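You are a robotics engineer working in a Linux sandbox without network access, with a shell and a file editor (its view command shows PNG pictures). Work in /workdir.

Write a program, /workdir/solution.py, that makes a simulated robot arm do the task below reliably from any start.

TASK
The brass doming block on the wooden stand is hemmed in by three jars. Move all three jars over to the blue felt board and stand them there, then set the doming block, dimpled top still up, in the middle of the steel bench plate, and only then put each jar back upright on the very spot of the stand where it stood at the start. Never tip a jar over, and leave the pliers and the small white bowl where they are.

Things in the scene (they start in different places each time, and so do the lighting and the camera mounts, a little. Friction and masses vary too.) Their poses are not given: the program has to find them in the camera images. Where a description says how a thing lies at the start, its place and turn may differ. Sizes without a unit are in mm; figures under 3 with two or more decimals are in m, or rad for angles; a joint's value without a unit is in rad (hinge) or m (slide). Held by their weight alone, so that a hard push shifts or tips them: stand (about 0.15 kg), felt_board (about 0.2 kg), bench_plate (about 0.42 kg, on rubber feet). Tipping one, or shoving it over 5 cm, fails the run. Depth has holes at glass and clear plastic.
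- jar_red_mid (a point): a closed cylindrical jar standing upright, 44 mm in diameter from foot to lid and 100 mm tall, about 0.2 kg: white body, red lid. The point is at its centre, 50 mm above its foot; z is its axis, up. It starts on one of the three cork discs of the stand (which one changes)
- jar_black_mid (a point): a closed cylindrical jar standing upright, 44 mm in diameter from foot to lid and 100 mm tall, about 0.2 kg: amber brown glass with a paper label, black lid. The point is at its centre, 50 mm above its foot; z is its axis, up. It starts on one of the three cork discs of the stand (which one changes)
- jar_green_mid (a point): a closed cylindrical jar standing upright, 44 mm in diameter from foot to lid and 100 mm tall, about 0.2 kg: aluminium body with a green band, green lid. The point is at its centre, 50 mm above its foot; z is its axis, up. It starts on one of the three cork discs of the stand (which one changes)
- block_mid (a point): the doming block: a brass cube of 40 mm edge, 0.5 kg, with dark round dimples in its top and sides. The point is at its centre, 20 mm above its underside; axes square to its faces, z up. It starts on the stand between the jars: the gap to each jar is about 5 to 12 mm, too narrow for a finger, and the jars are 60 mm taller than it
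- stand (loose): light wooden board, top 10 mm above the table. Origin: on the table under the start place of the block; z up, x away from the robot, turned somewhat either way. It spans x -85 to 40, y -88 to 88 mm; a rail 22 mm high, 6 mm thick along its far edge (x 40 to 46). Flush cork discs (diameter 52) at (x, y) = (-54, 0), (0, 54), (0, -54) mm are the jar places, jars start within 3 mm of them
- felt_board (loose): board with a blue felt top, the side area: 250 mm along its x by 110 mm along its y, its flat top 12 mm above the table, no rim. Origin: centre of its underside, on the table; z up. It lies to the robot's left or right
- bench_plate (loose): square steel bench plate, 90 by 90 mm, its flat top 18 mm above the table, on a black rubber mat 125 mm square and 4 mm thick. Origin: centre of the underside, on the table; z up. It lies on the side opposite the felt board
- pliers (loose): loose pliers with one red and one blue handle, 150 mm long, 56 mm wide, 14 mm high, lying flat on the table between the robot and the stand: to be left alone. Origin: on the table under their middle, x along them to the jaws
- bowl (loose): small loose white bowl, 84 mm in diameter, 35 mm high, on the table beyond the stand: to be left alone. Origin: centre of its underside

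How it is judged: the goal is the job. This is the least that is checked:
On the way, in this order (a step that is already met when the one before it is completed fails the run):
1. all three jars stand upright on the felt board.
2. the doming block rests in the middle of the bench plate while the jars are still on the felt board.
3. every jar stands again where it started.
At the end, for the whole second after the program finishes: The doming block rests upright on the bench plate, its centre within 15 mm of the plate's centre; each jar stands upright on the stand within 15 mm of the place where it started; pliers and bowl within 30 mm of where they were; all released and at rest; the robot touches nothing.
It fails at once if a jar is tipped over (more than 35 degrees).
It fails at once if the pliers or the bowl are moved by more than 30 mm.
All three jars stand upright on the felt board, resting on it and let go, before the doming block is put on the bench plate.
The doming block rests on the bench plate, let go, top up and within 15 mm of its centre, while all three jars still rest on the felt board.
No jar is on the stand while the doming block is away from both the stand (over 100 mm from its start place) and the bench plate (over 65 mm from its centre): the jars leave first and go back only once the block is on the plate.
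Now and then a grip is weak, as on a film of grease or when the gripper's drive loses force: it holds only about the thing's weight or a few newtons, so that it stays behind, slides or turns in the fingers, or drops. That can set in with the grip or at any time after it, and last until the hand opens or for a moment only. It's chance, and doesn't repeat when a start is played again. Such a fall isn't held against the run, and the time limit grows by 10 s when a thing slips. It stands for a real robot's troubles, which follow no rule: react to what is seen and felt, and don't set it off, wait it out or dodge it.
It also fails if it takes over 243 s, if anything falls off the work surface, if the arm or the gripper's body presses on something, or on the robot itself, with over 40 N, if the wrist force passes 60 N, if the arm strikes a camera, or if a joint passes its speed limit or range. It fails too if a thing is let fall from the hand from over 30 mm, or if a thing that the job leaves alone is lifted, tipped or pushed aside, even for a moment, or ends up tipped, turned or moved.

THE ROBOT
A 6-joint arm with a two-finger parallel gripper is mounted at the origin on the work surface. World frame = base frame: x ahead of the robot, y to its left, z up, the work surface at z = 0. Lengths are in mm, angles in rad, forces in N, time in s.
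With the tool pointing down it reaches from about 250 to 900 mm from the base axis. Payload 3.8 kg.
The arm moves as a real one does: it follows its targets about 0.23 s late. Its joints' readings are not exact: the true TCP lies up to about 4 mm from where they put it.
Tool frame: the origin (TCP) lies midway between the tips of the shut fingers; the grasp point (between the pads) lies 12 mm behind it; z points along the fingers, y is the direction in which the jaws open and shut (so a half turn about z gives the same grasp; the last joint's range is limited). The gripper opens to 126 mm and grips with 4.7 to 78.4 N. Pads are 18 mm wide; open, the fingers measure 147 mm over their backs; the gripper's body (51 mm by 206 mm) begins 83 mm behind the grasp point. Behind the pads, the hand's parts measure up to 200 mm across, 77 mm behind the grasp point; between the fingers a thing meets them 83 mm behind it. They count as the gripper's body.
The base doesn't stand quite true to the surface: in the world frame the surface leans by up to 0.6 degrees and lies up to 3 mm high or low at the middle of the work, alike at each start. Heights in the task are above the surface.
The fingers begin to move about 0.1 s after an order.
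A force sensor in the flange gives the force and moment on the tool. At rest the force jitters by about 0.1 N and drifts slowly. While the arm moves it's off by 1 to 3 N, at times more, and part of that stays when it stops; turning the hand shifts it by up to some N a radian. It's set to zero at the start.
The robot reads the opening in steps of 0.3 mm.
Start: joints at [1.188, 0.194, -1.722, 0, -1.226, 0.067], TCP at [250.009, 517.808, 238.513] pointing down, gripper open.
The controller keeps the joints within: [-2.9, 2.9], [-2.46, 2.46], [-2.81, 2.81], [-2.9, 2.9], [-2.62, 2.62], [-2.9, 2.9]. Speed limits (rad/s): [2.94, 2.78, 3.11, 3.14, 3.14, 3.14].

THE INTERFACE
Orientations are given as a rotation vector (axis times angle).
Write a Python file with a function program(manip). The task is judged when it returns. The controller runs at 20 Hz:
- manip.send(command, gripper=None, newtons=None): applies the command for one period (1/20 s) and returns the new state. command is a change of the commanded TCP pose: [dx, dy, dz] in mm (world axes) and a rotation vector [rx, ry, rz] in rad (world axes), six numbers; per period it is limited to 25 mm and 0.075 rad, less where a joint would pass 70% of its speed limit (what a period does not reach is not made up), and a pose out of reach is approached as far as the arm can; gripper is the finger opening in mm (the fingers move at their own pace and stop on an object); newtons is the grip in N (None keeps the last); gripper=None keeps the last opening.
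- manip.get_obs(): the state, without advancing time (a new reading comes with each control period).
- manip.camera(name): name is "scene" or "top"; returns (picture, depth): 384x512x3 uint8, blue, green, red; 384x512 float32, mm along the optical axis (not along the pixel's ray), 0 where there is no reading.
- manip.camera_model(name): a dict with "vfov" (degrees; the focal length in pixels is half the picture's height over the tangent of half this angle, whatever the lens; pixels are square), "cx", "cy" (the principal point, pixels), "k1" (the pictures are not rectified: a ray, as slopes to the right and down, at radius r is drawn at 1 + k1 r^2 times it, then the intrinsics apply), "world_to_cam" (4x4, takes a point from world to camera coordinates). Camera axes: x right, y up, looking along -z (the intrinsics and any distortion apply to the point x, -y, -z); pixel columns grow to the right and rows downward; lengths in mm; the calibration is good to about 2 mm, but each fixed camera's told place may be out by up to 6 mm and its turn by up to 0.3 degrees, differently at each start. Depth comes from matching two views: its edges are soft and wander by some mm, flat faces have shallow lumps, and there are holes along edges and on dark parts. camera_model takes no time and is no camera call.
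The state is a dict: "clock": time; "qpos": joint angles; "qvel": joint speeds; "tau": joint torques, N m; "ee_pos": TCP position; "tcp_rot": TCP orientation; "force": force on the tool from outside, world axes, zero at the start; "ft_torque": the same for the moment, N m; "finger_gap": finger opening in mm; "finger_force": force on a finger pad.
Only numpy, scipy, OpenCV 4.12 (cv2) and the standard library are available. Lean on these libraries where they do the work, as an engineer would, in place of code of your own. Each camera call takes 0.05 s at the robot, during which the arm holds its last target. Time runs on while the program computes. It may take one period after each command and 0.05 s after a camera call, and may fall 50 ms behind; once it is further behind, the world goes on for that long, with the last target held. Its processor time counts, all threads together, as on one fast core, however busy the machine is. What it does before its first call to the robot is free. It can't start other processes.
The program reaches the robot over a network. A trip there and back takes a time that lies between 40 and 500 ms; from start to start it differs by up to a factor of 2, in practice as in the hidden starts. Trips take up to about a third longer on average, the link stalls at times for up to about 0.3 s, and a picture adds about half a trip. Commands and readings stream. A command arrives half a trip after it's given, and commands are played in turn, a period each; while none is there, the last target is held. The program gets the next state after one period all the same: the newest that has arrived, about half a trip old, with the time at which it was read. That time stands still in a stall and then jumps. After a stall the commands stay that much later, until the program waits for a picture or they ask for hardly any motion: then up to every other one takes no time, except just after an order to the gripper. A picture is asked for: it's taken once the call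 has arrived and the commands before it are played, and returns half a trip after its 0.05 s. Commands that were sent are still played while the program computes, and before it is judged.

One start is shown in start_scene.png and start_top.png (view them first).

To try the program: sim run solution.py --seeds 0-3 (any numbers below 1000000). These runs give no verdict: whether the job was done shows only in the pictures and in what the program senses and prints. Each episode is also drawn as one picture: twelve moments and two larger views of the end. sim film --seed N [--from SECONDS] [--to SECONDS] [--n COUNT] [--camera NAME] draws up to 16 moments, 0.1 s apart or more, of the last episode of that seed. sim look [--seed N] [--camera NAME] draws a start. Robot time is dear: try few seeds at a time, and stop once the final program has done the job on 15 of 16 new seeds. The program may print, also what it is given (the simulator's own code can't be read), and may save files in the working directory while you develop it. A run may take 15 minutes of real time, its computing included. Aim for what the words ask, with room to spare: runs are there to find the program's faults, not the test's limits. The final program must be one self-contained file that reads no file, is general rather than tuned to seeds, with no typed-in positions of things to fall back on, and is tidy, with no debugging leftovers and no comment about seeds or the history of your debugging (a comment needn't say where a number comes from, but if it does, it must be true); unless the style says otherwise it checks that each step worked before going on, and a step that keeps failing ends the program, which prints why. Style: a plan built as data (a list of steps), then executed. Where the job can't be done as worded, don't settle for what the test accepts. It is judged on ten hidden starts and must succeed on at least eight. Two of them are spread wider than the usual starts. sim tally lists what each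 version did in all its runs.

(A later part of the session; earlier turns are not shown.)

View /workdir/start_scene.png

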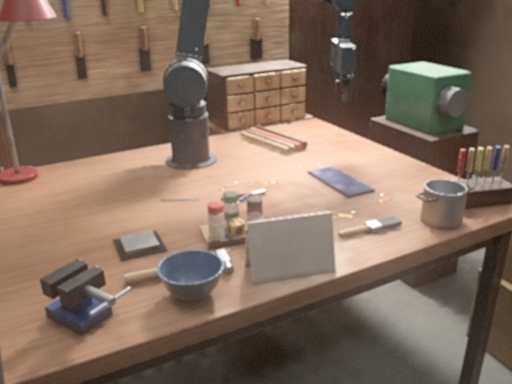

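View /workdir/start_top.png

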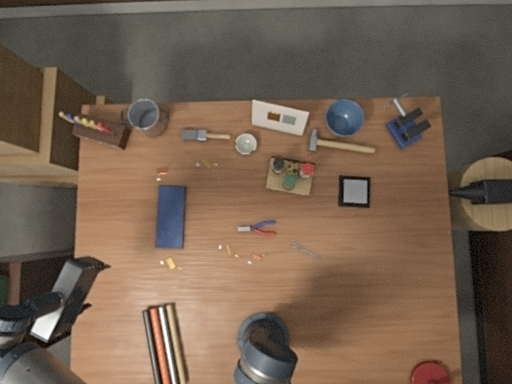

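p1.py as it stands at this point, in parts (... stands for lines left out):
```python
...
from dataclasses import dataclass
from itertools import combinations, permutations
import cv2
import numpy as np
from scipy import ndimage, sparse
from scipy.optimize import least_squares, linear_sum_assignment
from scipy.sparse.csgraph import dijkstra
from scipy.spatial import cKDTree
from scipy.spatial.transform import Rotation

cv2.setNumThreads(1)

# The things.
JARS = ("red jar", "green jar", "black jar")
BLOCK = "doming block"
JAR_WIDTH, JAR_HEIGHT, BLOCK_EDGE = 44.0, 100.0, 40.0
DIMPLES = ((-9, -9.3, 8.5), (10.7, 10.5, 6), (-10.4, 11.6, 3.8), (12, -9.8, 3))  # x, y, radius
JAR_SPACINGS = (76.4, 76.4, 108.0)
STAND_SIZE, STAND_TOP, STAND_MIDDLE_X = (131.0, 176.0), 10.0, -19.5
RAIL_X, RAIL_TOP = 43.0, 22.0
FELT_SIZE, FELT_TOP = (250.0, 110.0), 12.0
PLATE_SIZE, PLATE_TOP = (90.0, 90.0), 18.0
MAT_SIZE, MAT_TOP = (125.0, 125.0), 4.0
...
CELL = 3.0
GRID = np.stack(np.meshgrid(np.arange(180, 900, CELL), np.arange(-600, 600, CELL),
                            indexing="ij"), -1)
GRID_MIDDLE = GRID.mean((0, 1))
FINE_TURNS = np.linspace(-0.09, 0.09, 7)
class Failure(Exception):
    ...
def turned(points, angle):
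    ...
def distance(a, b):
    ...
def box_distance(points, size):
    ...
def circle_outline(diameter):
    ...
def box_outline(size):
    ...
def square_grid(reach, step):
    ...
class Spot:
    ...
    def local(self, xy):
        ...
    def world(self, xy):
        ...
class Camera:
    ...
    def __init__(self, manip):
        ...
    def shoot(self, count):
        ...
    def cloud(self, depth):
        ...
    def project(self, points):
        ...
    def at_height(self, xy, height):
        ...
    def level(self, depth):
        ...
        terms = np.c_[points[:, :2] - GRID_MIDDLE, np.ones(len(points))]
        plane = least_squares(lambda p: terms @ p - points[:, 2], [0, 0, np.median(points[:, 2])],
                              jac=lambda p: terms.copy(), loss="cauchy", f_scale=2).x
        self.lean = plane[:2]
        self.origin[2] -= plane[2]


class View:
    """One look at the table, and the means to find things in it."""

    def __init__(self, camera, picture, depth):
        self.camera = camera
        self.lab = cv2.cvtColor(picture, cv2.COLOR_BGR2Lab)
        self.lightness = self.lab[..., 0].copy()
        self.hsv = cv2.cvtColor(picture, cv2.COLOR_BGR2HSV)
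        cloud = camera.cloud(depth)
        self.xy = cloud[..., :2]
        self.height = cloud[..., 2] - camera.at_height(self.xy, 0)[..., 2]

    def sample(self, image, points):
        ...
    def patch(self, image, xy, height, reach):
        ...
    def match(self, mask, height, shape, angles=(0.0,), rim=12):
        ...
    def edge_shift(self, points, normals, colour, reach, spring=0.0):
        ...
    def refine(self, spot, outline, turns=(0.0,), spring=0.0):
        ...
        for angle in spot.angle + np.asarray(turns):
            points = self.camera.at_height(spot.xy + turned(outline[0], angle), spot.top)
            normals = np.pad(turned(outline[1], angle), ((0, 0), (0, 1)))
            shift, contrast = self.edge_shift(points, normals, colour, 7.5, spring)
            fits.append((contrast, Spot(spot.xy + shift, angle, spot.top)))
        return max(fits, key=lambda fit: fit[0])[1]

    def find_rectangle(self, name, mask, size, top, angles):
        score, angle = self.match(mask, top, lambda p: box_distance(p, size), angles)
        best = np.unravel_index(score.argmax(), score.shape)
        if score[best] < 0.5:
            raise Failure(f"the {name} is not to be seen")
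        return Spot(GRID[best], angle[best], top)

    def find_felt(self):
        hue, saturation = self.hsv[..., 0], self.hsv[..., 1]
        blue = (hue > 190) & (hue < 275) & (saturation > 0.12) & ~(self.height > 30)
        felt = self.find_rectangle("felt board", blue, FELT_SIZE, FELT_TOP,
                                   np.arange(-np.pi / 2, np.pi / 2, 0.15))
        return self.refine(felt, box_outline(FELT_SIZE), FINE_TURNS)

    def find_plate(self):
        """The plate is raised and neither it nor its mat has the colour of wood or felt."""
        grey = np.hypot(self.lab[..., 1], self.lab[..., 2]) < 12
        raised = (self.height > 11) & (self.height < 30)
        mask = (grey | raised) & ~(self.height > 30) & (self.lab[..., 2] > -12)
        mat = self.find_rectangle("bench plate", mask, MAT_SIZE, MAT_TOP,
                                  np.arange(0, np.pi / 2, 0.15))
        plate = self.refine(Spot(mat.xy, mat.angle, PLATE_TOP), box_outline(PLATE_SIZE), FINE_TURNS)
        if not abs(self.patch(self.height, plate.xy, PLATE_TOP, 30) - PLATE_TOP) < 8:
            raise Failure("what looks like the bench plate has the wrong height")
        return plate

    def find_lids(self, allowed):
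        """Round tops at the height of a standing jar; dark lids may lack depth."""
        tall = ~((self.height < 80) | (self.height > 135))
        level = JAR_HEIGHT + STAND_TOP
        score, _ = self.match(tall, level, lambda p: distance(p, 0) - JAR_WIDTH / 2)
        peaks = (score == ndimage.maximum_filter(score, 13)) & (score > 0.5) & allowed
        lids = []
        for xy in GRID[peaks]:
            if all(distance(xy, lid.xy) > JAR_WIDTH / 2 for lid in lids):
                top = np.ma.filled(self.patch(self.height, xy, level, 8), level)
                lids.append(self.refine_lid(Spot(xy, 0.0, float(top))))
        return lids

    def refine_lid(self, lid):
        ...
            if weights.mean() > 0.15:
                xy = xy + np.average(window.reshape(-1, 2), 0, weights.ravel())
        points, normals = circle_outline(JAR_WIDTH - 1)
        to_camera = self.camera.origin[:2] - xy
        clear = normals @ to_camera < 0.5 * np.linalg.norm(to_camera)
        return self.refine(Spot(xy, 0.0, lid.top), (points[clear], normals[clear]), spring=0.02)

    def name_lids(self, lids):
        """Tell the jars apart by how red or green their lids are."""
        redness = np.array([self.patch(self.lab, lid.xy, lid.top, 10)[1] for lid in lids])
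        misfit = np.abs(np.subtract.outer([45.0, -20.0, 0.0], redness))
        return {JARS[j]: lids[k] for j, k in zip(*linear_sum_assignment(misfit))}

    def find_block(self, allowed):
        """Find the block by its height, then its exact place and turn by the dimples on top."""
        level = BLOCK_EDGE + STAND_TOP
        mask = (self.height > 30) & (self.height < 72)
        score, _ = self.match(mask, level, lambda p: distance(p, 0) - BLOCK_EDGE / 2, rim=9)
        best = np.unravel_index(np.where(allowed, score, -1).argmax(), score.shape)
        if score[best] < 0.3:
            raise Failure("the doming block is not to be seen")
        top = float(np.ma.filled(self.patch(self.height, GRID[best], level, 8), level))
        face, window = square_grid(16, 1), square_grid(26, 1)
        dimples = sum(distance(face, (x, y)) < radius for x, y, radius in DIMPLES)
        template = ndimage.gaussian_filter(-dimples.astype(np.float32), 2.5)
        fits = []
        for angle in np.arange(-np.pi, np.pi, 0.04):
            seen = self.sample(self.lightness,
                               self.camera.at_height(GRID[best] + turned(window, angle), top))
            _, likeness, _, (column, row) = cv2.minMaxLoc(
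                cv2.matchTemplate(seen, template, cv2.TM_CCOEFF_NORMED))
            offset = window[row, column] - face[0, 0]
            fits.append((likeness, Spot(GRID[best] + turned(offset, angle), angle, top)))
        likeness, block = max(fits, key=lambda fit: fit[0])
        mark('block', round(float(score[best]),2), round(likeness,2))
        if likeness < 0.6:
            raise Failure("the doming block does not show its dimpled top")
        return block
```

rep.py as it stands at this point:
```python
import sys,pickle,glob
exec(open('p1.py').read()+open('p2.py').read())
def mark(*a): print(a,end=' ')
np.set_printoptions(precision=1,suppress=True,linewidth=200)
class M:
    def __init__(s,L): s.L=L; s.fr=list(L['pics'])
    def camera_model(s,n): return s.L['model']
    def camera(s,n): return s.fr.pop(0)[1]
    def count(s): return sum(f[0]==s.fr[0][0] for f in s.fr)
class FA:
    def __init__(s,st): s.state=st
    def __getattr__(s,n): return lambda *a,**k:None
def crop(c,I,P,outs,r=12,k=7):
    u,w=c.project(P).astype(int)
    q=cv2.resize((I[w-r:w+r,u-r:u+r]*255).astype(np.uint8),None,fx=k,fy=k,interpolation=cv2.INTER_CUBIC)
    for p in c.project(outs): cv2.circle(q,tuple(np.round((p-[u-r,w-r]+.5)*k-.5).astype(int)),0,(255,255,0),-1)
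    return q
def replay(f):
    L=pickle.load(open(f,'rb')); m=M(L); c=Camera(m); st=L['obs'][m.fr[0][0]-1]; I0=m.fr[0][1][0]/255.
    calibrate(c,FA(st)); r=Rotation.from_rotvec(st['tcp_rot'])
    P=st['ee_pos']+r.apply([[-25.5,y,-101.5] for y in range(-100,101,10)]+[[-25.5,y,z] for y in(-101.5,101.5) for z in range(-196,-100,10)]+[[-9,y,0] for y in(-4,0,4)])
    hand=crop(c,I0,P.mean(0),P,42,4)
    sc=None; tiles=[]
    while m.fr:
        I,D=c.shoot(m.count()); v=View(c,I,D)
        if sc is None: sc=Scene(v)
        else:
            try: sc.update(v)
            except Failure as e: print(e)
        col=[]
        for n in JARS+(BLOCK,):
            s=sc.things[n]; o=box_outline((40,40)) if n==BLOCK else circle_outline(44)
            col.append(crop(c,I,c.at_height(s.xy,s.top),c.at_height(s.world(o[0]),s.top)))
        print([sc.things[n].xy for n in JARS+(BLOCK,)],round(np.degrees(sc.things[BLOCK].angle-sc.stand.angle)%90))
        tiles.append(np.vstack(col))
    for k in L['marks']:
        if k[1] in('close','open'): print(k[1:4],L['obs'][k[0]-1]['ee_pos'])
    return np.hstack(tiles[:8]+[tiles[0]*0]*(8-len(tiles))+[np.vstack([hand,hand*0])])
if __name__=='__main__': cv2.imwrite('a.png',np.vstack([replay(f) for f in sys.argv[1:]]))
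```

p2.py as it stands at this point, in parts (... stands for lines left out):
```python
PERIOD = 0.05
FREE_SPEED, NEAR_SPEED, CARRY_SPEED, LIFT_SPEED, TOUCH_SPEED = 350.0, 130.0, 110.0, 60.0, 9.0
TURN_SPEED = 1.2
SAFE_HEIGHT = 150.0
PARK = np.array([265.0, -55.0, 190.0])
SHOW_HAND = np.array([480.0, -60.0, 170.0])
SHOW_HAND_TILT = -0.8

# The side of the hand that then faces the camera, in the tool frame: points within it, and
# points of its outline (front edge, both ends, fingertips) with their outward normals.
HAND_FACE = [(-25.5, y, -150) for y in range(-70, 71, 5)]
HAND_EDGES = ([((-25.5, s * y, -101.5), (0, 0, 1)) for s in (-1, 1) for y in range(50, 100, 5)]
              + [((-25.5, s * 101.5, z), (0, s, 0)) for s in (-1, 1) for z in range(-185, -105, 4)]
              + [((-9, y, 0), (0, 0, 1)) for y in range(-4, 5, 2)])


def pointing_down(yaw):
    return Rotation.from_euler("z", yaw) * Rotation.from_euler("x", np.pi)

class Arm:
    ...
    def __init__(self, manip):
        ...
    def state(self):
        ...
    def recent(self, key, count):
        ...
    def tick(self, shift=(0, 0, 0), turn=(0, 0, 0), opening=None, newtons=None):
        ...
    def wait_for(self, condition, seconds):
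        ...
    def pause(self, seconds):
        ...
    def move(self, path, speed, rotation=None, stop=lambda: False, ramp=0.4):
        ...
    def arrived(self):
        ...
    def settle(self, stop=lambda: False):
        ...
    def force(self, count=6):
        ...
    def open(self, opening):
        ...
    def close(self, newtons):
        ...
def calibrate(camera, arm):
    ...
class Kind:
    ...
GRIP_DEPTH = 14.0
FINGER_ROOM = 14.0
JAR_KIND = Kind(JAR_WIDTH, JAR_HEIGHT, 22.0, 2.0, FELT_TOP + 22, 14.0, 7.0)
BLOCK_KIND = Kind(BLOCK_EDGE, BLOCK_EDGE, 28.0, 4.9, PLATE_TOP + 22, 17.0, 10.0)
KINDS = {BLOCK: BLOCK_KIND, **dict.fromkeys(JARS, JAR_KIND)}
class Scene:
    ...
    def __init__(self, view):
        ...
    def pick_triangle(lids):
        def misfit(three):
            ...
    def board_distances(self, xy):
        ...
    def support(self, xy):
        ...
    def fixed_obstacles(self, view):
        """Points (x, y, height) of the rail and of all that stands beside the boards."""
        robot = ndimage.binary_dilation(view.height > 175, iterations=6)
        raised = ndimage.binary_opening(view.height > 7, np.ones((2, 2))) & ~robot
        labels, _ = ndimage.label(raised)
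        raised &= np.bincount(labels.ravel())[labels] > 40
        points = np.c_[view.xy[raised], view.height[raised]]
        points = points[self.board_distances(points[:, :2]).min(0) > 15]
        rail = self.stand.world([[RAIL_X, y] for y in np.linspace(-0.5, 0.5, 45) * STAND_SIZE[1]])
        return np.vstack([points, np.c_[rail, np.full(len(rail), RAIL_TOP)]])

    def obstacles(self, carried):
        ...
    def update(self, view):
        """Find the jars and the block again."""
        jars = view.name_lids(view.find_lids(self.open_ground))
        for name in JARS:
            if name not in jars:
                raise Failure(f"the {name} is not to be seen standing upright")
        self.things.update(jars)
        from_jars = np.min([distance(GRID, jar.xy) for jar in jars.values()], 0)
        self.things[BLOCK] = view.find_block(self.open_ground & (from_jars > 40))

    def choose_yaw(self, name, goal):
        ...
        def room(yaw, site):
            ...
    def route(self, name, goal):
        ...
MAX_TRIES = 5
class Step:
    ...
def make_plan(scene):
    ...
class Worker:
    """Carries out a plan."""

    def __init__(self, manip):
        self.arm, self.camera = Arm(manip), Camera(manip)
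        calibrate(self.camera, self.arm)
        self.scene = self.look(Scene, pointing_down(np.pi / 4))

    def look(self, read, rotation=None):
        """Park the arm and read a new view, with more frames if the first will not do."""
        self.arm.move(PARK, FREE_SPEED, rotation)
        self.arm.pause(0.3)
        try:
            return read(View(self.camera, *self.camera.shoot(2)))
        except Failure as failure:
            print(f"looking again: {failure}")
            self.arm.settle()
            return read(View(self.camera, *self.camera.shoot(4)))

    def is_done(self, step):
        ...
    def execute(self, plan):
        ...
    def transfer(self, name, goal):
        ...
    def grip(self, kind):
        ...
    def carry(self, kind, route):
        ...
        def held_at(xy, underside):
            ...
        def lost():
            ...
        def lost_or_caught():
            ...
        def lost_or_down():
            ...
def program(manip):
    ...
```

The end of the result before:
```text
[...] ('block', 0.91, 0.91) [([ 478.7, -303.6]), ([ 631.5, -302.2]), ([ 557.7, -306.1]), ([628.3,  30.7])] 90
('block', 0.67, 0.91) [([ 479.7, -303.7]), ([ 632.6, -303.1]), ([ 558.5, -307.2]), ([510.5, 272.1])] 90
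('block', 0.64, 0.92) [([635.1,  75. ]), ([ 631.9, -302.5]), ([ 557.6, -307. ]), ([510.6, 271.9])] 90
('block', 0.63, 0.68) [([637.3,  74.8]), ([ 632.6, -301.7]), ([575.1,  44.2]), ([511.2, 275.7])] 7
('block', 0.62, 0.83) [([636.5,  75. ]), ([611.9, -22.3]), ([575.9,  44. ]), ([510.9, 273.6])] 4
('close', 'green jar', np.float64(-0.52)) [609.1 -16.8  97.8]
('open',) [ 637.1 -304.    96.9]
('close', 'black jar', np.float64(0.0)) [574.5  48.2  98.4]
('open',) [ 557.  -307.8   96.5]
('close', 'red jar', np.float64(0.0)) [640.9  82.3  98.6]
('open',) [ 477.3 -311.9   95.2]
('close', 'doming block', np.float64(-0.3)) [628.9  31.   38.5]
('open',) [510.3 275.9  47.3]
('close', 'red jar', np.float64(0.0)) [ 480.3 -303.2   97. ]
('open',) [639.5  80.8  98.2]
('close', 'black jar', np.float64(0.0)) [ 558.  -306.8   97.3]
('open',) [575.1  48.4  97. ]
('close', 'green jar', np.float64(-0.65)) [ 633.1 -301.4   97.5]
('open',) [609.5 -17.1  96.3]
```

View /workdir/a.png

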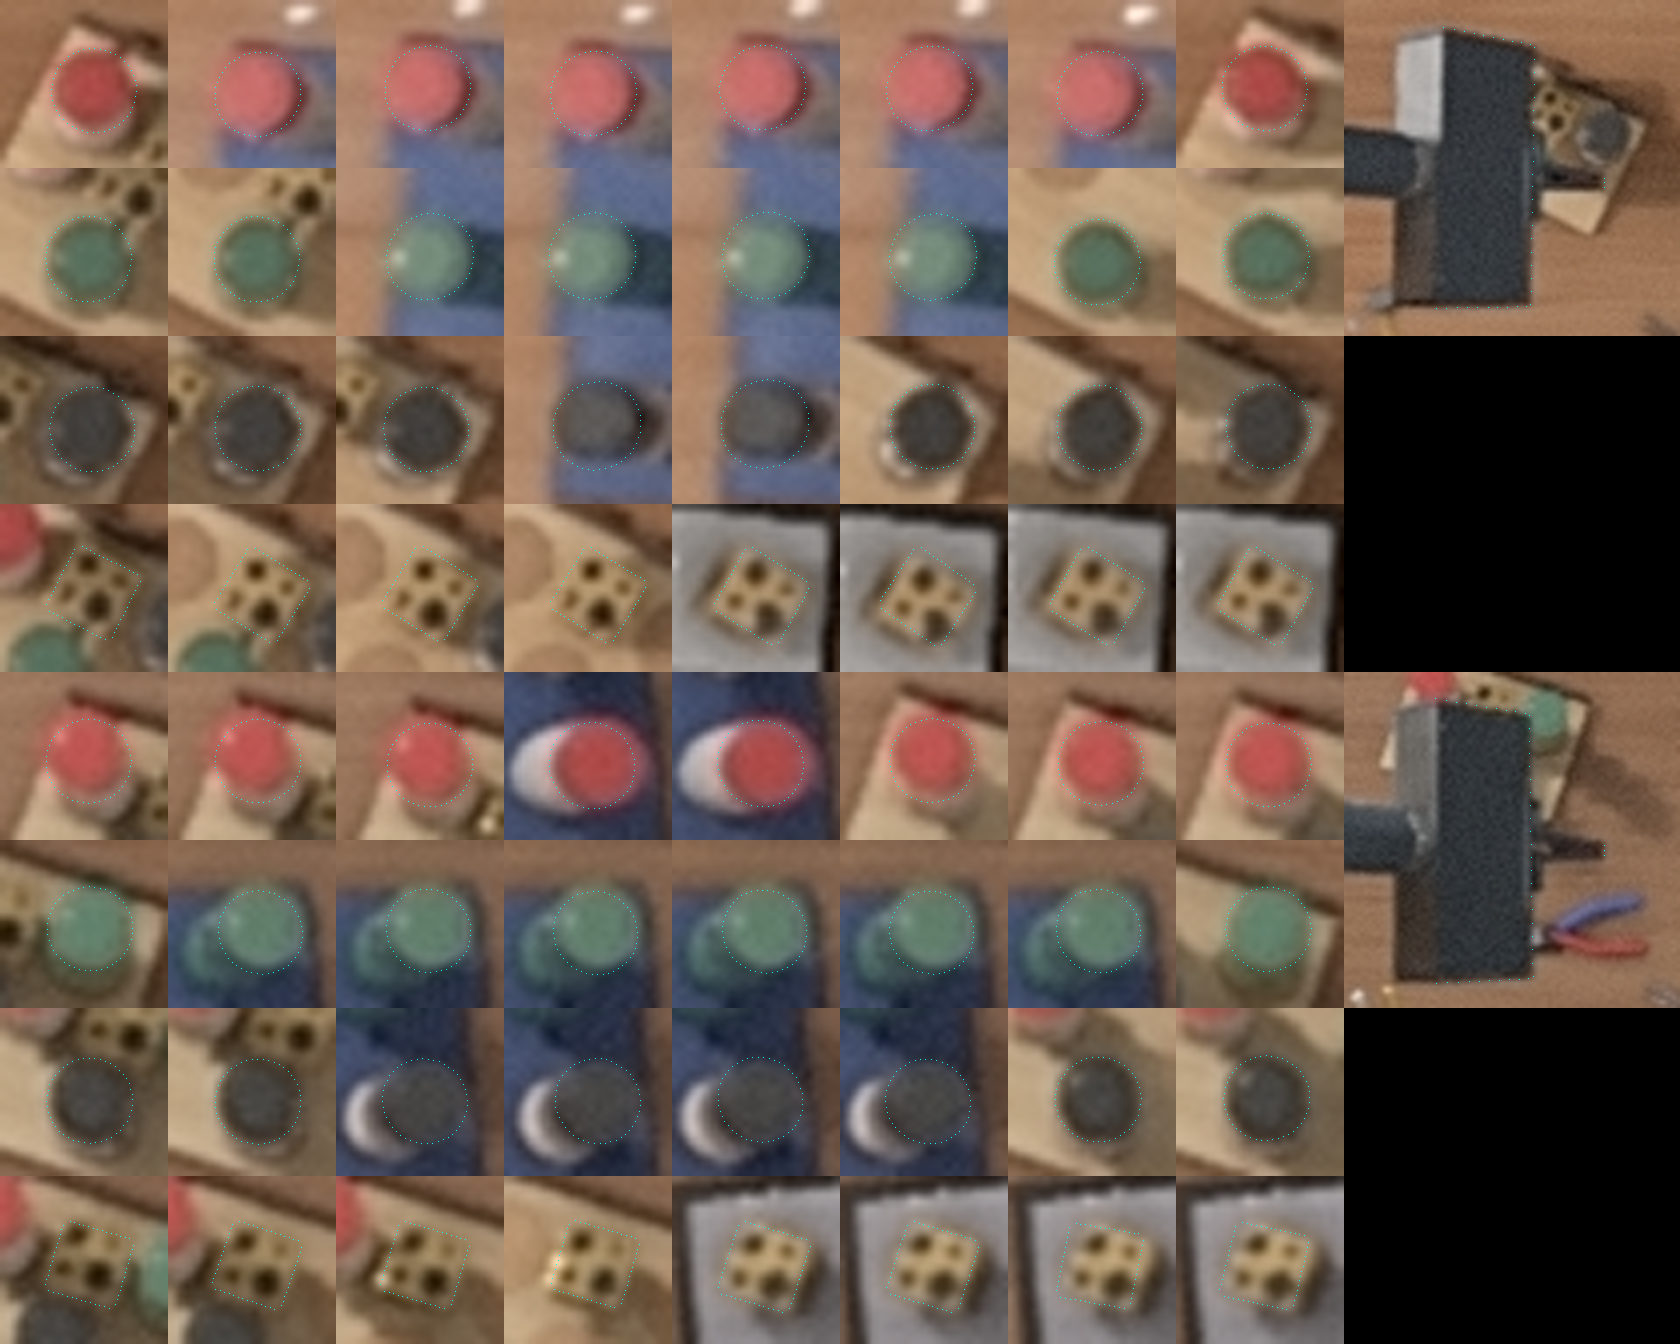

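```bash
cd /workdir; python3 - <<'E'
s=open('p1.py').read()
a=s.index("    def find_lids"); b=s.index("    def name_lids")
s=s[:a]+'''    def flat_top(self, xy, level):
        """The centre and height of a flat top that lies at about that place and level."""
        window = square_grid(33, 1.5)
        heights = np.nan_to_num(self.height)
        for _ in range(3):
            top = float(np.ma.filled(self.patch(self.height, xy, level, 8), level))
            # Soft depth edges blend in the side that faces the camera, so the patch is
            # centred on a point a little below the top.
            seen = self.sample(heights, self.camera.at_height(xy + window, top - 10))
            weights = np.clip((seen - top + 14) / 8, 0, 1) * (distance(window, 0) < 32)
            weights *= seen < top + 15
            if weights.mean() > 0.1:
                xy = xy + np.average(window.reshape(-1, 2), 0, weights.ravel())
            level = top
        return Spot(xy, 0.0, top)

    def find_lids(self, allowed):
        """Round tops at the height of a standing jar; dark lids may lack depth."""
        tall = ~((self.height < 80) | (self.height > 135))
        level = JAR_HEIGHT + STAND_TOP
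        score, _ = self.match(tall, level, lambda p: distance(p, 0) - JAR_WIDTH / 2)
        peaks = (score == ndimage.maximum_filter(score, 13)) & (score > 0.5) & allowed
        lids = []
        for xy in GRID[peaks]:
            if all(distance(xy, lid.xy) > JAR_WIDTH / 2 for lid in lids):
                lids.append(self.refine_lid(self.flat_top(xy, level)))
        return lids

    def refine_lid(self, lid):
        """Fit the lid's rim, but for the arc facing the camera, where the jar's side joins it."""
        points, normals = circle_outline(JAR_WIDTH)
        to_camera = self.camera.origin[:2] - lid.xy
        clear = normals @ to_camera < 0.5 * np.linalg.norm(to_camera)
        return self.refine(lid, (points[clear], normals[clear]), spring=0.02)

'''+s[b:]
a=s.index("        top = float(np.ma.filled(self.patch(self.height, GRID[best]")
s=s[:a]+'''        rough = self.flat_top(GRID[best], level)
        face, window = square_grid(16, 1), square_grid(26, 1)
        dimples = sum(distance(face, (x, y)) < radius for x, y, radius in DIMPLES)
        template = ndimage.gaussian_filter(-dimples.astype(np.float32), 2.5)
        fits = []
        for angle in np.arange(-np.pi, np.pi, 0.04):
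            seen = self.sample(self.lightness,
                               self.camera.at_height(rough.xy + turned(window, angle), rough.top))
            _, likeness, _, (column, row) = cv2.minMaxLoc(
                cv2.matchTemplate(seen, template, cv2.TM_CCOEFF_NORMED))
            offset = turned(window[row, column] - face[0, 0], angle)
            fits.append((likeness, Spot(rough.xy + offset, angle, rough.top)))
        likeness, block = max(fits, key=lambda fit: fit[0])
        mark('block', round(float(score[best]),2), round(likeness,2), distance(block.xy,rough.xy), distance(GRID[best],block.xy), max(l for l,b in fits if np.cos(b.angle-block.angle)<0.7), rough.top)
        if likeness < 0.6:
            raise Failure("the doming block does not show its dimpled top")
        return block
'''
open('p1.py','w').write(s)
E
cat > ev.py <<'E'
import sys
exec(open('rep.py').read().split("def replay")[0])
B=[]
def mark(*a): B.append(a[1:])
import io,contextlib
E={n:[] for n in JARS+(BLOCK,)}
for f in sys.argv[1:] or sorted(glob.glob('data/r*')):
    L=pickle.load(open(f,'rb')); m=M(L); c=Camera(m)
    with contextlib.redirect_stdout(io.StringIO()): calibrate(c,FA(L['obs'][m.fr[0][0]-1]))
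    sc=None; cl=[k for k in L['marks'] if k[1]=='close']; op=[k for k in L['marks'] if k[1]=='open']
    while m.fr:
        i=m.fr[0][0]; v=View(c,*c.shoot(m.count()))
        if sc is None: sc=Scene(v); continue
        try: sc.update(v)
        except Failure as e: print(f,e); continue
        k=max(j for j in range(len(op)) if op[j][0]<i); n,yaw=cl[k][2:4]; p=L['obs'][op[k][0]-1]['ee_pos'][:2]
        e=sc.things[n].xy-p; r=p-c.origin[:2]
        E[n].append(np.r_[turned(e,-yaw),e,e@r/np.linalg.norm(r),sc.things[n].top-sc.support(p)-KINDS[n].height])
print('pad jaw x y radial top')
for n in E: A=np.array(E[n]); print(n,len(A),'mean',A.mean(0),'rms',np.sqrt((A**2).mean(0)),'max',abs(A).max(0))
np.set_printoptions(precision=2); B=np.array(B,float); print('block score,likeness,rough err,coarse err,second,top\n',B.min(0),np.median(B,0),B.max(0))
E
python3 ev.py
```

```text
pad jaw x y radial top
red jar 12 mean [-0.2 -0.7 -0.2 -0.4 -2.  -0.5] rms [2.2 2.9 2.1 3.  2.6 1.2] max [3.1 6.  3.1 6.  5.3 2.7]
green jar 12 mean [ 0.5 -1.8 -0.  -1.6 -0.2  0.2] rms [3.6 2.5 3.4 2.8 2.3 1.2] max [6.7 3.8 6.8 5.4 3.9 2.3]
black jar 12 mean [ 0.7 -2.1  0.9 -2.  -0.9  0.1] rms [2.4 2.4 2.4 2.4 2.2 1.5] max [4.2 4.1 4.2 4.1 4.1 2.7]
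doming block 6 mean [-0.  -1.5 -0.3 -1.7 -0.4  1.6] rms [3.2 2.3 3.2 2.4 2.2 2.4] max [6.6 4.3 6.5 4.5 4.2 4.5]
block score,likeness,rough err,coarse err,second,top
 [ 0.55  0.84  0.    0.08  0.62 47.03] [ 0.67  0.91  2.24  5.37  0.73 57.3 ] [ 0.92  0.94  6.08 14.04  0.8  63.12]
```

```bash
cd /workdir; python3 - <<'E'
s=open('p1.py').read()
s=s.replace('''        self.height = cloud[..., 2] - camera.at_height(self.xy, 0)[..., 2]
''','''        self.height = cloud[..., 2] - camera.at_height(self.xy, 0)[..., 2]
        self.robot = ndimage.maximum_filter(self.height > 175, 11)
''')
s=s.replace("tall = ~((self.height < 80) | (self.height > 135))","tall = ~((self.height < 80) | (self.height > 135) | self.robot)")
a=s.index("    def name_lids"); b=s.index("    def find_block")
s=s[:a]+'''    def name_lids(self, lids, last_seen=None):
        """Tell the jars by their lids' colours, favouring lids with depth and lids that stayed."""
        misfit = np.zeros((len(JARS), len(lids)))
        for k, lid in enumerate(lids):
            redness = self.patch(self.lab, lid.xy, lid.top, 10)[1]
            no_depth = self.patch(np.isnan(self.height), lid.xy, lid.top, 10)
            misfit[:, k] = np.abs(redness - np.array(LID_REDNESS)) + 10 * no_depth
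            if last_seen:
                misfit[:, k] += [5 * (distance(lid.xy, last_seen[jar].xy) > 15) for jar in JARS]
        return {JARS[j]: lids[k] for j, k in zip(*linear_sum_assignment(misfit))}

'''+s[b:]
s=s.replace('''BLOCK = "doming''','''LID_REDNESS = (40.0, -14.0, 1.0)  # the a of Lab
BLOCK = "doming''')
s=s.replace("likeness < 0.6:","likeness < 0.68:")
open('p1.py','w').write(s)
s=open('p2.py').read()
s=s.replace("s * y, -101.5)","s * y, -104)").replace("range(-185, -105, 4)","range(-188, -108, 4)")
s=s.replace('''        robot = ndimage.binary_dilation(view.height > 175, iterations=6)
''','').replace("& ~robot","& ~view.robot")
s=s.replace("view.find_lids(self.open_ground))","view.find_lids(self.open_ground), self.things)")
s=s.replace('''"""Find the jars and the block again."""''','''"""Find the jars again, and the block too unless they still hem it in."""''')
s=s.replace('''        from_jars = np.min([distance(GRID, jar.xy) for jar in jars.values()], 0)
        self.things[BLOCK] = view.find_block(self.open_ground & (from_jars > 40))
''','''        if all(distance(jar.xy, self.things[BLOCK].xy) > 70 for jar in jars.values()):
            from_jars = np.min([distance(GRID, jar.xy) for jar in jars.values()], 0)
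            self.things[BLOCK] = view.find_block(self.open_ground & (from_jars > 40))
''')
s=s.replace("self.look(Scene, pointing_down(np.pi / 4))","self.look(Scene)").replace("def look(self, read, rotation=None)","def look(self, read)").replace("self.arm.move(PARK, FREE_SPEED, rotation)","self.arm.move(PARK, FREE_SPEED, pointing_down(0))")
open('p2.py','w').write(s)
E
python3 ev.py
cat > inject.py <<'E'

_send=Spy.send
INJ={'n':0,'left':0,'done':set()}
# transfer number -> (phase, ticks into it)
WHEN={1:('lift',0),3:('carry',30),6:('carry',22),8:('carry',12),10:('soft',2)}
def send(s,c,gripper=None,newtons=None):
    M=[m for m in LOG['marks'] if m[1]!='block']; n=sum(m[1]=='close' for m in M)
    if n in WHEN and n not in INJ['done'] and M[-1][1]==WHEN[n][0] and len(LOG['obs'])-M[-1][0]>=WHEN[n][1]:
        INJ['done'].add(n); INJ['left']=12 if WHEN[n][0]=='lift' else 5; gripper=45.5 if 'jar' in [m for m in M if m[1]=='close'][-1][2] else 41.5; print('   inject',n,WHEN[n],s.p.round())
    elif INJ['left']:
        INJ['left']-=1
        if INJ['left']==0 and gripper is None and s.g<50: gripper=0
    return _send(s,c,gripper,newtons)
Spy.send=send
E
cat p1.py p2.py devtail.py inject.py > devi.py; sim run devi.py --seeds 6-8
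```

```text
pad jaw x y radial top
red jar 12 mean [-0.3  0.7 -0.1  1.1 -1.6 -0.5] rms [2.4 2.9 2.1 3.2 3.  1.2] max [4.6 7.8 3.  7.8 7.  2.7]
green jar 12 mean [ 0.3 -0.5  0.1 -0.1  0.2  0.1] rms [3.6 1.7 3.4 2.1 2.3 1.2] max [6.7 2.5 7.1 3.6 4.8 2.3]
black jar 12 mean [ 1.  -0.7  1.  -0.5 -0.4  0.1] rms [2.4 1.4 2.4 1.4 1.7 1.5] max [4.2 3.2 4.2 3.2 3.2 2.7]
doming block 6 mean [ 0.  -0.1 -0.2 -0.2 -0.6  1.6] rms [3.1 1.7 3.2 1.6 2.  2.3] max [6.5 3.  6.5 2.7 3.5 4.5]
block score,likeness,rough err,coarse err,second,top
 [ 0.55  0.87  0.    0.51  0.66 48.28] [ 0.64  0.92  2.24  7.83  0.73 58.89] [ 0.93  0.94  6.08 14.66  0.8  63.1 ]
seed 6: ran (167.29 s, 2.78 s of it while the program computed)
  peaks (forces smoothed over 0.04 s; joint_speed as a share of its limit): {'wrist_N': 28.86, 'joint_speed': 0.58}
  printed:
    data/r5937501532.pkl
    camera is off by [-2.1 -1.2] mm (edge contrast 2.01)
       inject 1 ('lift', 0) [699.   4.  97.]
     28.3 s  red jar to felt board: set down, seen 5.1 mm from its goal
     47.7 s  green jar to felt board: set down, seen 2.5 mm from its goal
       inject 3 ('carry', 30) [527. -22. 119.]
     60.0 s  black jar to felt board: slipped out on the way, seen 321.3 mm from its goal
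     76.1 s  black jar to felt board: set down, seen 4.0 mm from its goal
     92.5 s  doming block to bench plate: set down, seen 2.1 mm from its goal
       inject 6 ('carry', 22) [353. 120. 119.]
    104.8 s  black jar to stand: slipped out on the way, seen 363.9 mm from its goal
    121.5 s  black jar to stand: set down, seen 1.0 mm from its goal
       inject 8 ('carry', 12) [401. 168. 119.]
    132.6 s  green jar to stand: slipped out on the way, seen 292.8 mm from its goal
    148.9 s  green jar to stand: set down, seen 2.2 mm from its goal
       inject 10 ('soft', 2) [699.   4. 103.]
    164.7 s  red jar to stand: set down, seen 2.2 mm from its goal
    job done
seed 7: ran (44.18 s, 0.44 s of it while the program computed)
  peaks (forces smoothed over 0.04 s; joint_speed as a share of its limit): {'wrist_N': 14.64, 'joint_speed': 0.38}
  printed:
    data/r5937607335.pkl
    camera is off by [-1.8 -1.8] mm (edge contrast 1.98)
       inject 1 ('lift', 0) [527. 110.  97.]
     15.0 s  black jar to felt board: stayed behind, seen 144.6 mm from its goal
     28.8 s  black jar to felt board: set down, seen 0.0 mm from its goal
       inject 3 ('carry', 30) [401. 185. 120.]
    looking again: the green jar is not to be seen standing upright
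    stopped: the green jar is not to be seen standing upright
seed 8: ran (203.89 s, 3.69 s of it while the program computed)
  peaks (forces smoothed over 0.04 s; joint_speed as a share of its limit): {'wrist_N': 37.15, 'joint_speed': 0.37}
  printed:
    data/r5937542212.pkl
    camera is off by [ 1.2 -3.9] mm (edge contrast 1.76)
       inject 1 ('lift', 0) [583.  56.  97.]
     15.8 s  red jar to felt board: stayed behind, seen 235.6 mm from its goal
     31.4 s  red jar to felt board: set down, seen 3.7 mm from its goal
       inject 3 ('carry', 30) [482. 128. 121.]
     43.7 s  green jar to felt board: slipped out on the way, seen 178.1 mm from its goal
     58.6 s  green jar to felt board: set down, seen 1.4 mm from its goal
     76.2 s  black jar to felt board: set down, seen 3.2 mm from its goal
       inject 6 ('carry', 22) [552. -89.  65.]
     88.7 s  doming block to bench plate: slipped out on the way, seen 189.0 mm from its goal
    poor grip: gap 0.3 mm, 0.0 N
    poor grip: gap 0.3 mm, 0.0 N
    100.1 s  doming block to bench plate: no proper grip, seen 158.2 mm from its goal
    poor grip: gap 45.8 mm, 15.6 N
    poor grip: gap 45.8 mm, 15.6 N
    110.6 s  doming block to bench plate: no proper grip, seen 157.7 mm from its goal
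    126.4 s  doming block to bench plate: set down, seen 21.3 mm from its goal
       inject 10 ('soft', 2) [ 495. -304.   48.]
    140.4 s  doming block to bench plate: set down, seen 5.9 mm from its goal
    157.7 s  black jar to stand: set down, seen 3.9 mm from its goal
    poor grip: gap 46.8 mm, 15.6 N
    poor grip: gap 46.8 mm, 15.5 N
    168.6 s  doming block to bench plate: no proper grip, seen 25.3 mm from its goal
    poor grip: gap 45.5 mm, 15.7 N
    poor grip: gap 45.5 mm, 15.7 N
    179.5 s  doming block to bench plate: no proper grip, seen 26.5 mm from its goal
    poor grip: gap 49.6 mm, 15.1 N
    poor grip: gap 49.6 mm, 15.0 N
    190.3 s  doming block to bench plate: no proper grip, seen 32.4 mm from its goal
    poor grip: gap 49.9 mm, 15.1 N
    poor grip: gap 50.2 mm, 15.0 N
    201.1 s  doming block to bench plate: no proper grip, seen 38.3 mm from its goal
    stopped: the doming block does not get to the bench plate
seed 6 drawn, picture: /workdir/pics/film_20_6.png
seed 7 drawn, picture: /workdir/pics/film_20_7.png
seed 8 drawn, picture: /workdir/pics/film_20_8.png
3 run
```

View /workdir/pics/film_20_7.png

```bash
cd /workdir; sed -i 's/return np.hstack(tiles\[:8\]/tiles=tiles[-8:]; return np.hstack(tiles[:8]/' rep.py; python3 rep.py data/r5937542212.pkl | sed 's/array//g; s/np.float64//g'; sim film --seed 8 --from 84 --to 87 --n 9 --camera scene
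```

View /workdir/a.png

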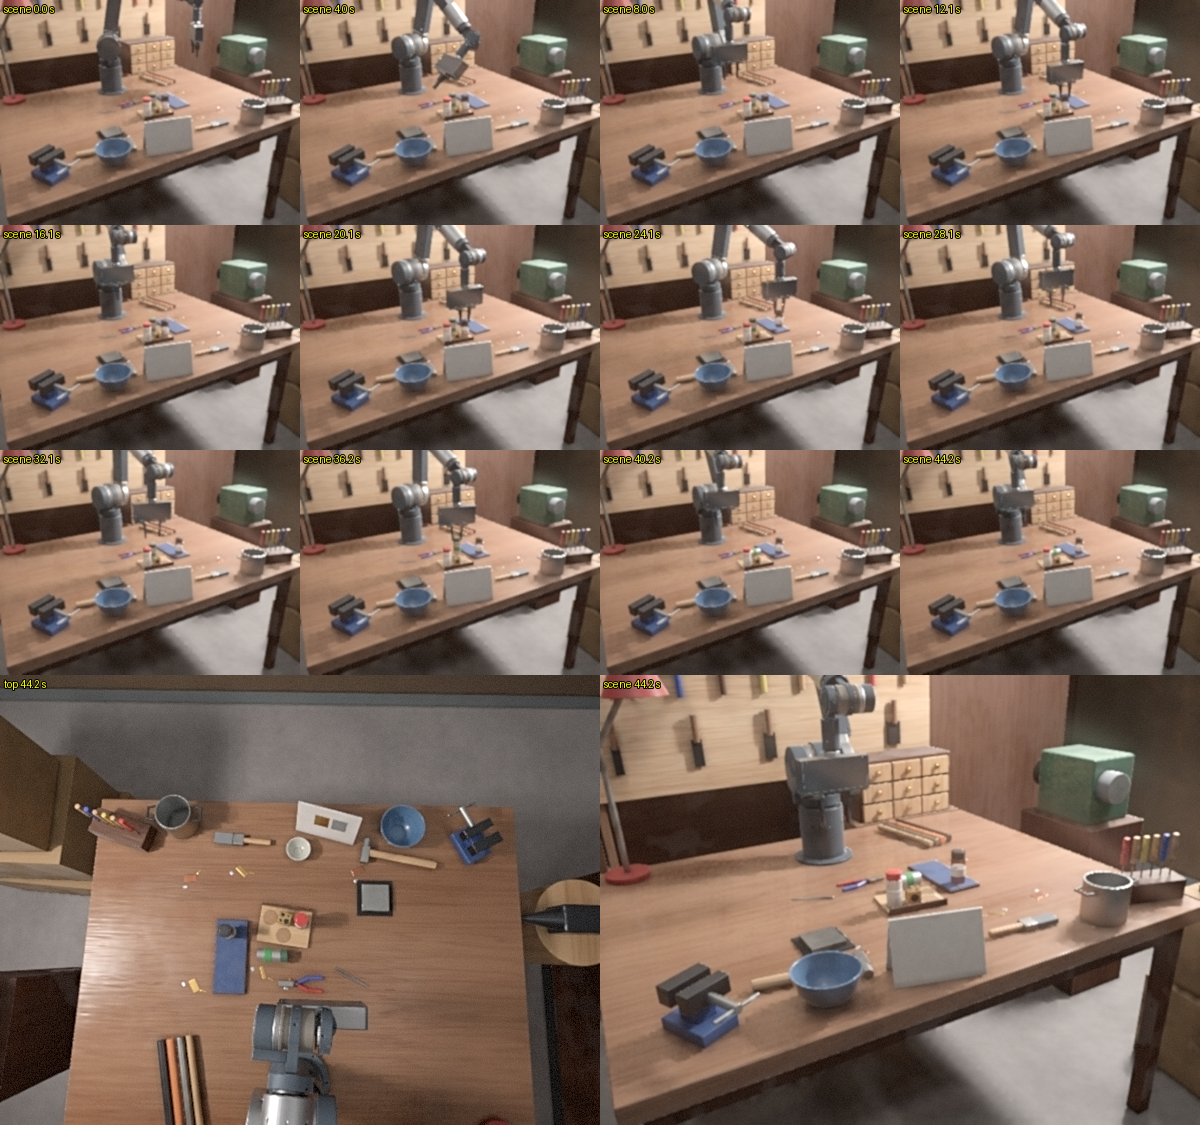

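```text
camera is off by [ 1.2 -3.9] mm (edge contrast 1.76)
[([583.1,  55.6]), ([532.5,   1.2]), ([587.2, -52.3]), ([585.1,   1.6])] 0
[([581.7,  58.9]), ([533.1,   1.3]), ([587.1, -52.5]), ([585.1,   1.6])] 0
[([552.6, 293.5]), ([533.2,   0.9]), ([587. , -52.1]), ([585.1,   1.6])] 0
[([552.3, 293.7]), ([485.9, 125.4]), ([587.1, -51.8]), ([585.1,   1.6])] 0
[([552.3, 293.9]), ([471.1, 302.1]), ([587.3, -52.1]), ([585.1,   1.6])] 0
('block', 0.88, 0.87, (2.000000000000009), (2.965400793132095), 0.6356932520866394, 49.771820068359375) [([551.8, 292.2]), ([470.6, 302.9]), ([393.6, 312.7]), ([588. ,   2.9])] 10
('block', 0.8, 0.85, (13.453624047073719), (12.863888716232884), 0.7980918288230896, 39.25563430786133) [([551.7, 293.8]), ([471.1, 302.4]), ([393.7, 313.1]), ([ 557.7, -125.4])] 40
('block', 0.87, 0.81, (13.453624047073726), (9.385390744878288), 0.7969025373458862, 38.919124603271484) [([551.3, 292.6]), ([471.1, 302.9]), ([392.6, 313.5]), ([ 501.3, -145.5])] 68
('block', 0.9, 0.8, (14.14213562373097), (9.931736391897783), 0.7790504693984985, 37.55293655395508) [([552.1, 293.5]), ([470.4, 303.3]), ([393.2, 313.8]), ([ 498. , -145.9])] 14
('block', 0.66, 0.77, (12.806248474865702), (7.763670235508608), 0.7262147068977356, 56.28302764892578) [([552.5, 292.7]), ([471. , 302.1]), ([393.3, 312.7]), ([ 501.8, -283.5])] 52
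('block', 0.65, 0.77, (14.142135623730946), (5.394803187693728), 0.75713711977005, 57.913421630859375) [([551.2, 292.6]), ([470.8, 303. ]), ([393.5, 312.6]), ([ 500., -301.])] 47
('block', 0.69, 0.77, (11.180339887498938), (6.099391762796178), 0.7398496866226196, 58.12954330444336) [([552.5, 293.3]), ([471.3, 302.5]), ([583.5, -51.2]), ([ 506.8, -326.4])] 55
('block', 0.71, 0.79, (11.313708498984777), (9.80336866141644), 0.764863908290863, 57.8473014831543) [([551.3, 293.3]), ([469.9, 302.4]), ([583.9, -50.7]), ([ 486. , -327.3])] 32
('block', 0.76, 0.76, (8.602325267042605), (6.41452683521654), 0.7521677613258362, 58.14836883544922) [([551.4, 293.6]), ([470.7, 302.3]), ([584.2, -51.1]), ([ 488.6, -329.4])] 23
('block', 0.71, 0.76, (14.142135623730942), (11.077343658284645), 0.7191076874732971, 57.125946044921875) [([551.4, 292.7]), ([470.6, 302.5]), ([583.8, -51. ]), ([ 502.6, -335. ])] 88
('block', 0.82, 0.79, (13.453624047073697), (13.920498036573244), 0.7679924964904785, 57.504478454589844) [([551.9, 293.2]), ([470.6, 303.2]), ([583.8, -50.8]), ([ 483. , -340.1])] 72
('close', 'red jar', (0.26)) [583.7  56.1  98.4]
('open',) [583.   56.2 120.8]
('close', 'red jar', (0.26)) [582.4  59.3  98.5]
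('open',) [549.7 292.9 101.7]
('close', 'green jar', (-0.13)) [533.9   1.4  97.8]
('open',) [473.8 150.  122.1]
('close', 'green jar', (0.0)) [486.5 126.2  88.6]
('open',) [470.3 303.3 101.2]
('close', 'black jar', (0.0)) [587.8 -51.5  97.6]
('open',) [391.2 313.6 100.5]
('close', 'doming block', (0.22)) [588.6   3.5  38.1]
('open',) [ 548.8 -113.3   67. ]
('close', 'doming block', (0.74)) [ 558.3 -124.9   26.9]
('open',) [ 557.7 -124.8   25.7]
('close', 'doming block', (-0.35)) [ 502.  -145.4   26.4]
('open',) [ 501.6 -144.9   25.6]
('close', 'doming block', (0.29)) [ 498.1 -145.8   26. ]
('open',) [ 495.1 -302.9   42.5]
('close', 'doming block', (-0.63)) [ 502.5 -283.2   43.2]
('open',) [ 494.8 -303.5   42. ]
('close', 'black jar', (0.0)) [394.1 313.3 102. ]
('open',) [588.  -51.6  96.8]
('close', 'doming block', (-0.57)) [ 507.2 -326.5   42.9]
('open',) [ 506.8 -326.2   42.1]
('close', 'doming block', (0.6)) [ 486.6 -327.    43. ]
('open',) [ 486.3 -326.9   41.9]
('close', 'doming block', (0.44)) [ 489.1 -329.1   43. ]
('open',) [ 488.9 -328.8   41.9]
('close', 'doming block', (0.01)) [ 502.8 -334.7   42.7]
('open',) [ 502.5 -334.5   41.7]
picture: /workdir/pics/part_2_8.png
```

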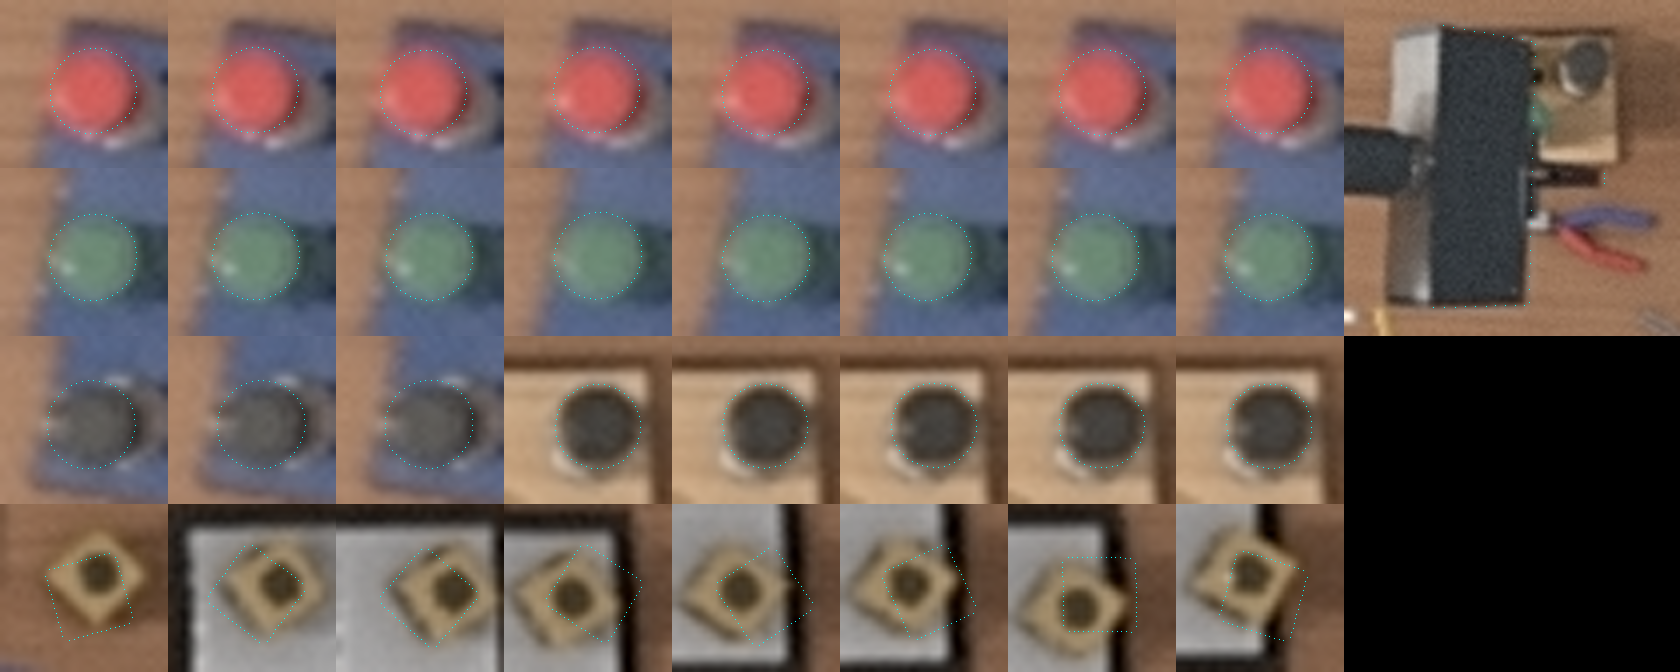

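```bash
cd /workdir; python3 - <<'E'
s=open('p1.py').read()
a=s.index("    def find_rectangle"); b=s.index("    def flat_top")
s=s[:a]+'''    def find_felt(self):
        hue, saturation = self.hsv[..., 0], self.hsv[..., 1]
        blue = (hue > 180) & (hue < 300) & (saturation > 0.08) & ~(self.height > 30)
        score, angle = self.match(blue, FELT_TOP, lambda p: box_distance(p, FELT_SIZE),
                                  np.arange(-np.pi / 2, np.pi / 2, 0.15))
        best = best_cell(score, 0.5, "felt board")
        return self.refine(Spot(GRID[best], angle[best], FELT_TOP), box_outline(FELT_SIZE),
                           FINE_TURNS)

    def find_plate(self):
        """A raised square in the dark frame of its mat."""
        angles = np.arange(0, np.pi / 2, 0.15)
        raised = (self.height > 11) & (self.height < 30)
        square, _ = self.match(raised, PLATE_TOP, lambda p: box_distance(p, PLATE_SIZE), angles)
        dark = self.lightness < 0.55 * np.median(self.lightness[np.abs(self.height) < 5])
        frame, angle = self.match(
            dark, MAT_TOP,
            lambda p: np.maximum(box_distance(p, MAT_SIZE), -box_distance(p, PLATE_SIZE)), angles)
        best = best_cell((square + frame) / 2, 0.4, "bench plate")
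        return self.refine(Spot(GRID[best], angle[best], PLATE_TOP), box_outline(PLATE_SIZE),
                           FINE_TURNS)

'''+s[b:]
s=s.replace('''class View:''','''def best_cell(score, least, name):
    best = np.unravel_index(score.argmax(), score.shape)
    mark('cell', name, score[best], score[distance(GRID, GRID[best]) > 150].max())
    if score[best] < least:
        raise Failure(f"the {name} is not to be seen")
    return best


class View:''')
a=s.index("    def find_block")
s=s[:a]+'''    def fit_dimples(self, rough, dimples, angles):
        """How much the block's upper face is like a pattern of dimples, and at what pose."""
        face, window = square_grid(16, 1), square_grid(26, 1)
        pattern = sum(distance(face, (x, y)) < radius for x, y, radius in dimples)
        template = ndimage.gaussian_filter(-pattern.astype(np.float32), 2.5)
        fits = []
        for angle in angles:
            seen = self.sample(self.lightness,
                               self.camera.at_height(rough.xy + turned(window, angle), rough.top))
            _, likeness, _, (column, row) = cv2.minMaxLoc(
                cv2.matchTemplate(seen, template, cv2.TM_CCOEFF_NORMED))
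            offset = turned(window[row, column] - face[0, 0], angle)
            fits.append((likeness, Spot(rough.xy + offset, angle, rough.top)))
        return max(fits, key=lambda fit: fit[0])

    def find_block(self, allowed):
        """Find the block by its height, then its exact place and turn by the dimples on top."""
        level = BLOCK_EDGE + STAND_TOP
        mask = (self.height > 30) & (self.height < 72)
        score, _ = self.match(mask, level, lambda p: distance(p, 0) - BLOCK_EDGE / 2, rim=9)
        rough = self.flat_top(GRID[best_cell(score * allowed, 0.3, BLOCK)], level)
        as_top, block = self.fit_dimples(rough, TOP_DIMPLES, np.arange(-np.pi, np.pi, 0.04))
        as_side, _ = self.fit_dimples(rough, SIDE_DIMPLES, np.arange(0, np.pi / 2, 0.2))
        mark('block', as_top, as_side, distance(block.xy, rough.xy))
        if as_top < max(as_side, 0.65):
            raise Failure("the doming block does not show its dimpled top")
        return block
'''
s=s.replace("DIMPLES = ((-9, -9.3, 8.5), (10.7, 10.5, 6), (-10.4, 11.6, 3.8), (12, -9.8, 3))  # x, y, radius","TOP_DIMPLES = ((-9, -9.3, 8.5), (10.7, 10.5, 6), (-10.4, 11.6, 3.8), (12, -9.8, 3))  # x, y, radius\nSIDE_DIMPLES = ((0, 0, 10),)")
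open('p1.py','w').write(s)
E
cat > st.py <<'E'
import sys,io,contextlib
exec(open('rep.py').read().split("def replay")[0])
R={}
def mark(*a):
    if a[0]=='cell': R.setdefault(a[1],[]).append(a[2:])
    else: R.setdefault('side' if SIDE[0] else 'top',[]).append(a[1:])
SIDE=[0]
np.set_printoptions(precision=2)
for gain in ([1,1,1],[.5,.5,.5],[1.4,1.4,1.4],[.75,1,1.15],[1.2,1,.85]):
    R.clear(); pos=[]
    for f in sorted(glob.glob('data/r*')):
        L=pickle.load(open(f,'rb')); L['pics']=[(i,(np.clip(p*np.array(gain),0,255).astype(np.uint8),d)) for i,(p,d) in L['pics']]
        m=M(L); c=Camera(m); sc=None; P=[]
        try:
            with contextlib.redirect_stdout(io.StringIO()): calibrate(c,FA(L['obs'][m.fr[0][0]-1]))
        except Failure as e: print(f,e)
        k=0
        while m.fr:
            v=View(c,*c.shoot(m.count())); SIDE[0]='7542212' in f and k>=6; k+=1
            try:
                if sc is None: sc=Scene(v); P+=[sc.felt.xy,sc.plate.xy]
                else: sc.update(v); R.setdefault('lids',[]).append([len(v.find_lids(sc.open_ground))])
            except Failure as e:
                if not SIDE[0]: print(f,k,e)
            P+=[sc.things[n].xy for n in JARS+(BLOCK,)]
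        pos+=P
    pos=np.array(pos)
    if gain==[1,1,1]: ref=pos
    print(gain,'max change',distance(pos,ref).max())
    for k in R: print('  ',k,np.min(R[k],0),np.max(R[k],0))
for f in sorted(glob.glob('data/r*')):
    L=pickle.load(open(f,'rb')); O=L['obs']; lf=[k[0] for k in L['marks'] if k[1]=='carry']
    print(f,[round(min(o['finger_force'] for o in O[i:i+25])) for i in lf])
E
python3 st.py
```

```text
data/r5937607335.pkl 4 the green jar is not to be seen standing upright
data/r5937607335.pkl 5 the green jar is not to be seen standing upright
[1, 1, 1] max change 0.0
   felt board [0.87 0.61] [0.91 0.68]
   bench plate [0.72 0.27] [0.9  0.37]
   lids [3] [4]
   doming block [0.55 0.07] [0.93 0.38]
   top [0.87 0.58 0.  ] [0.94 0.89 6.08]
   side [ 0.77  0.97 12.81] [ 0.85  0.98 14.14]
data/r5937607335.pkl 4 the green jar is not to be seen standing upright
data/r5937607335.pkl 5 the green jar is not to be seen standing upright
[0.5, 0.5, 0.5] max change 1.5
   felt board [0.87 0.61] [0.91 0.68]
   bench plate [0.75 0.27] [0.91 0.39]
   lids [3] [4]
   doming block [0.55 0.07] [0.93 0.37]
   top [0.87 0.59 0.  ] [0.94 0.89 6.08]
   side [ 0.77  0.97 12.81] [ 0.85  0.98 14.14]
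data/r5937607335.pkl 4 the green jar is not to be seen standing upright
data/r5937607335.pkl 5 the green jar is not to be seen standing upright
[1.4, 1.4, 1.4] max change 1.531071803804597
   felt board [0.87 0.61] [0.91 0.67]
   bench plate [0.7  0.27] [0.9  0.37]
   lids [3] [4]
   doming block [0.55 0.07] [0.93 0.38]
   top [0.87 0.59 0.  ] [0.94 0.89 6.08]
   side [ 0.77  0.97 12.81] [ 0.85  0.98 14.14]
data/r5154578864.pkl 1 the felt board is not to be seen
Traceback (most recent call last):
  File "/workdir/st.py", line 25, in <module>
    P+=[sc.things[n].xy for n in JARS+(BLOCK,)]
        ^^^^^^^^^
AttributeError: 'NoneType' object has no attribute 'things'
```

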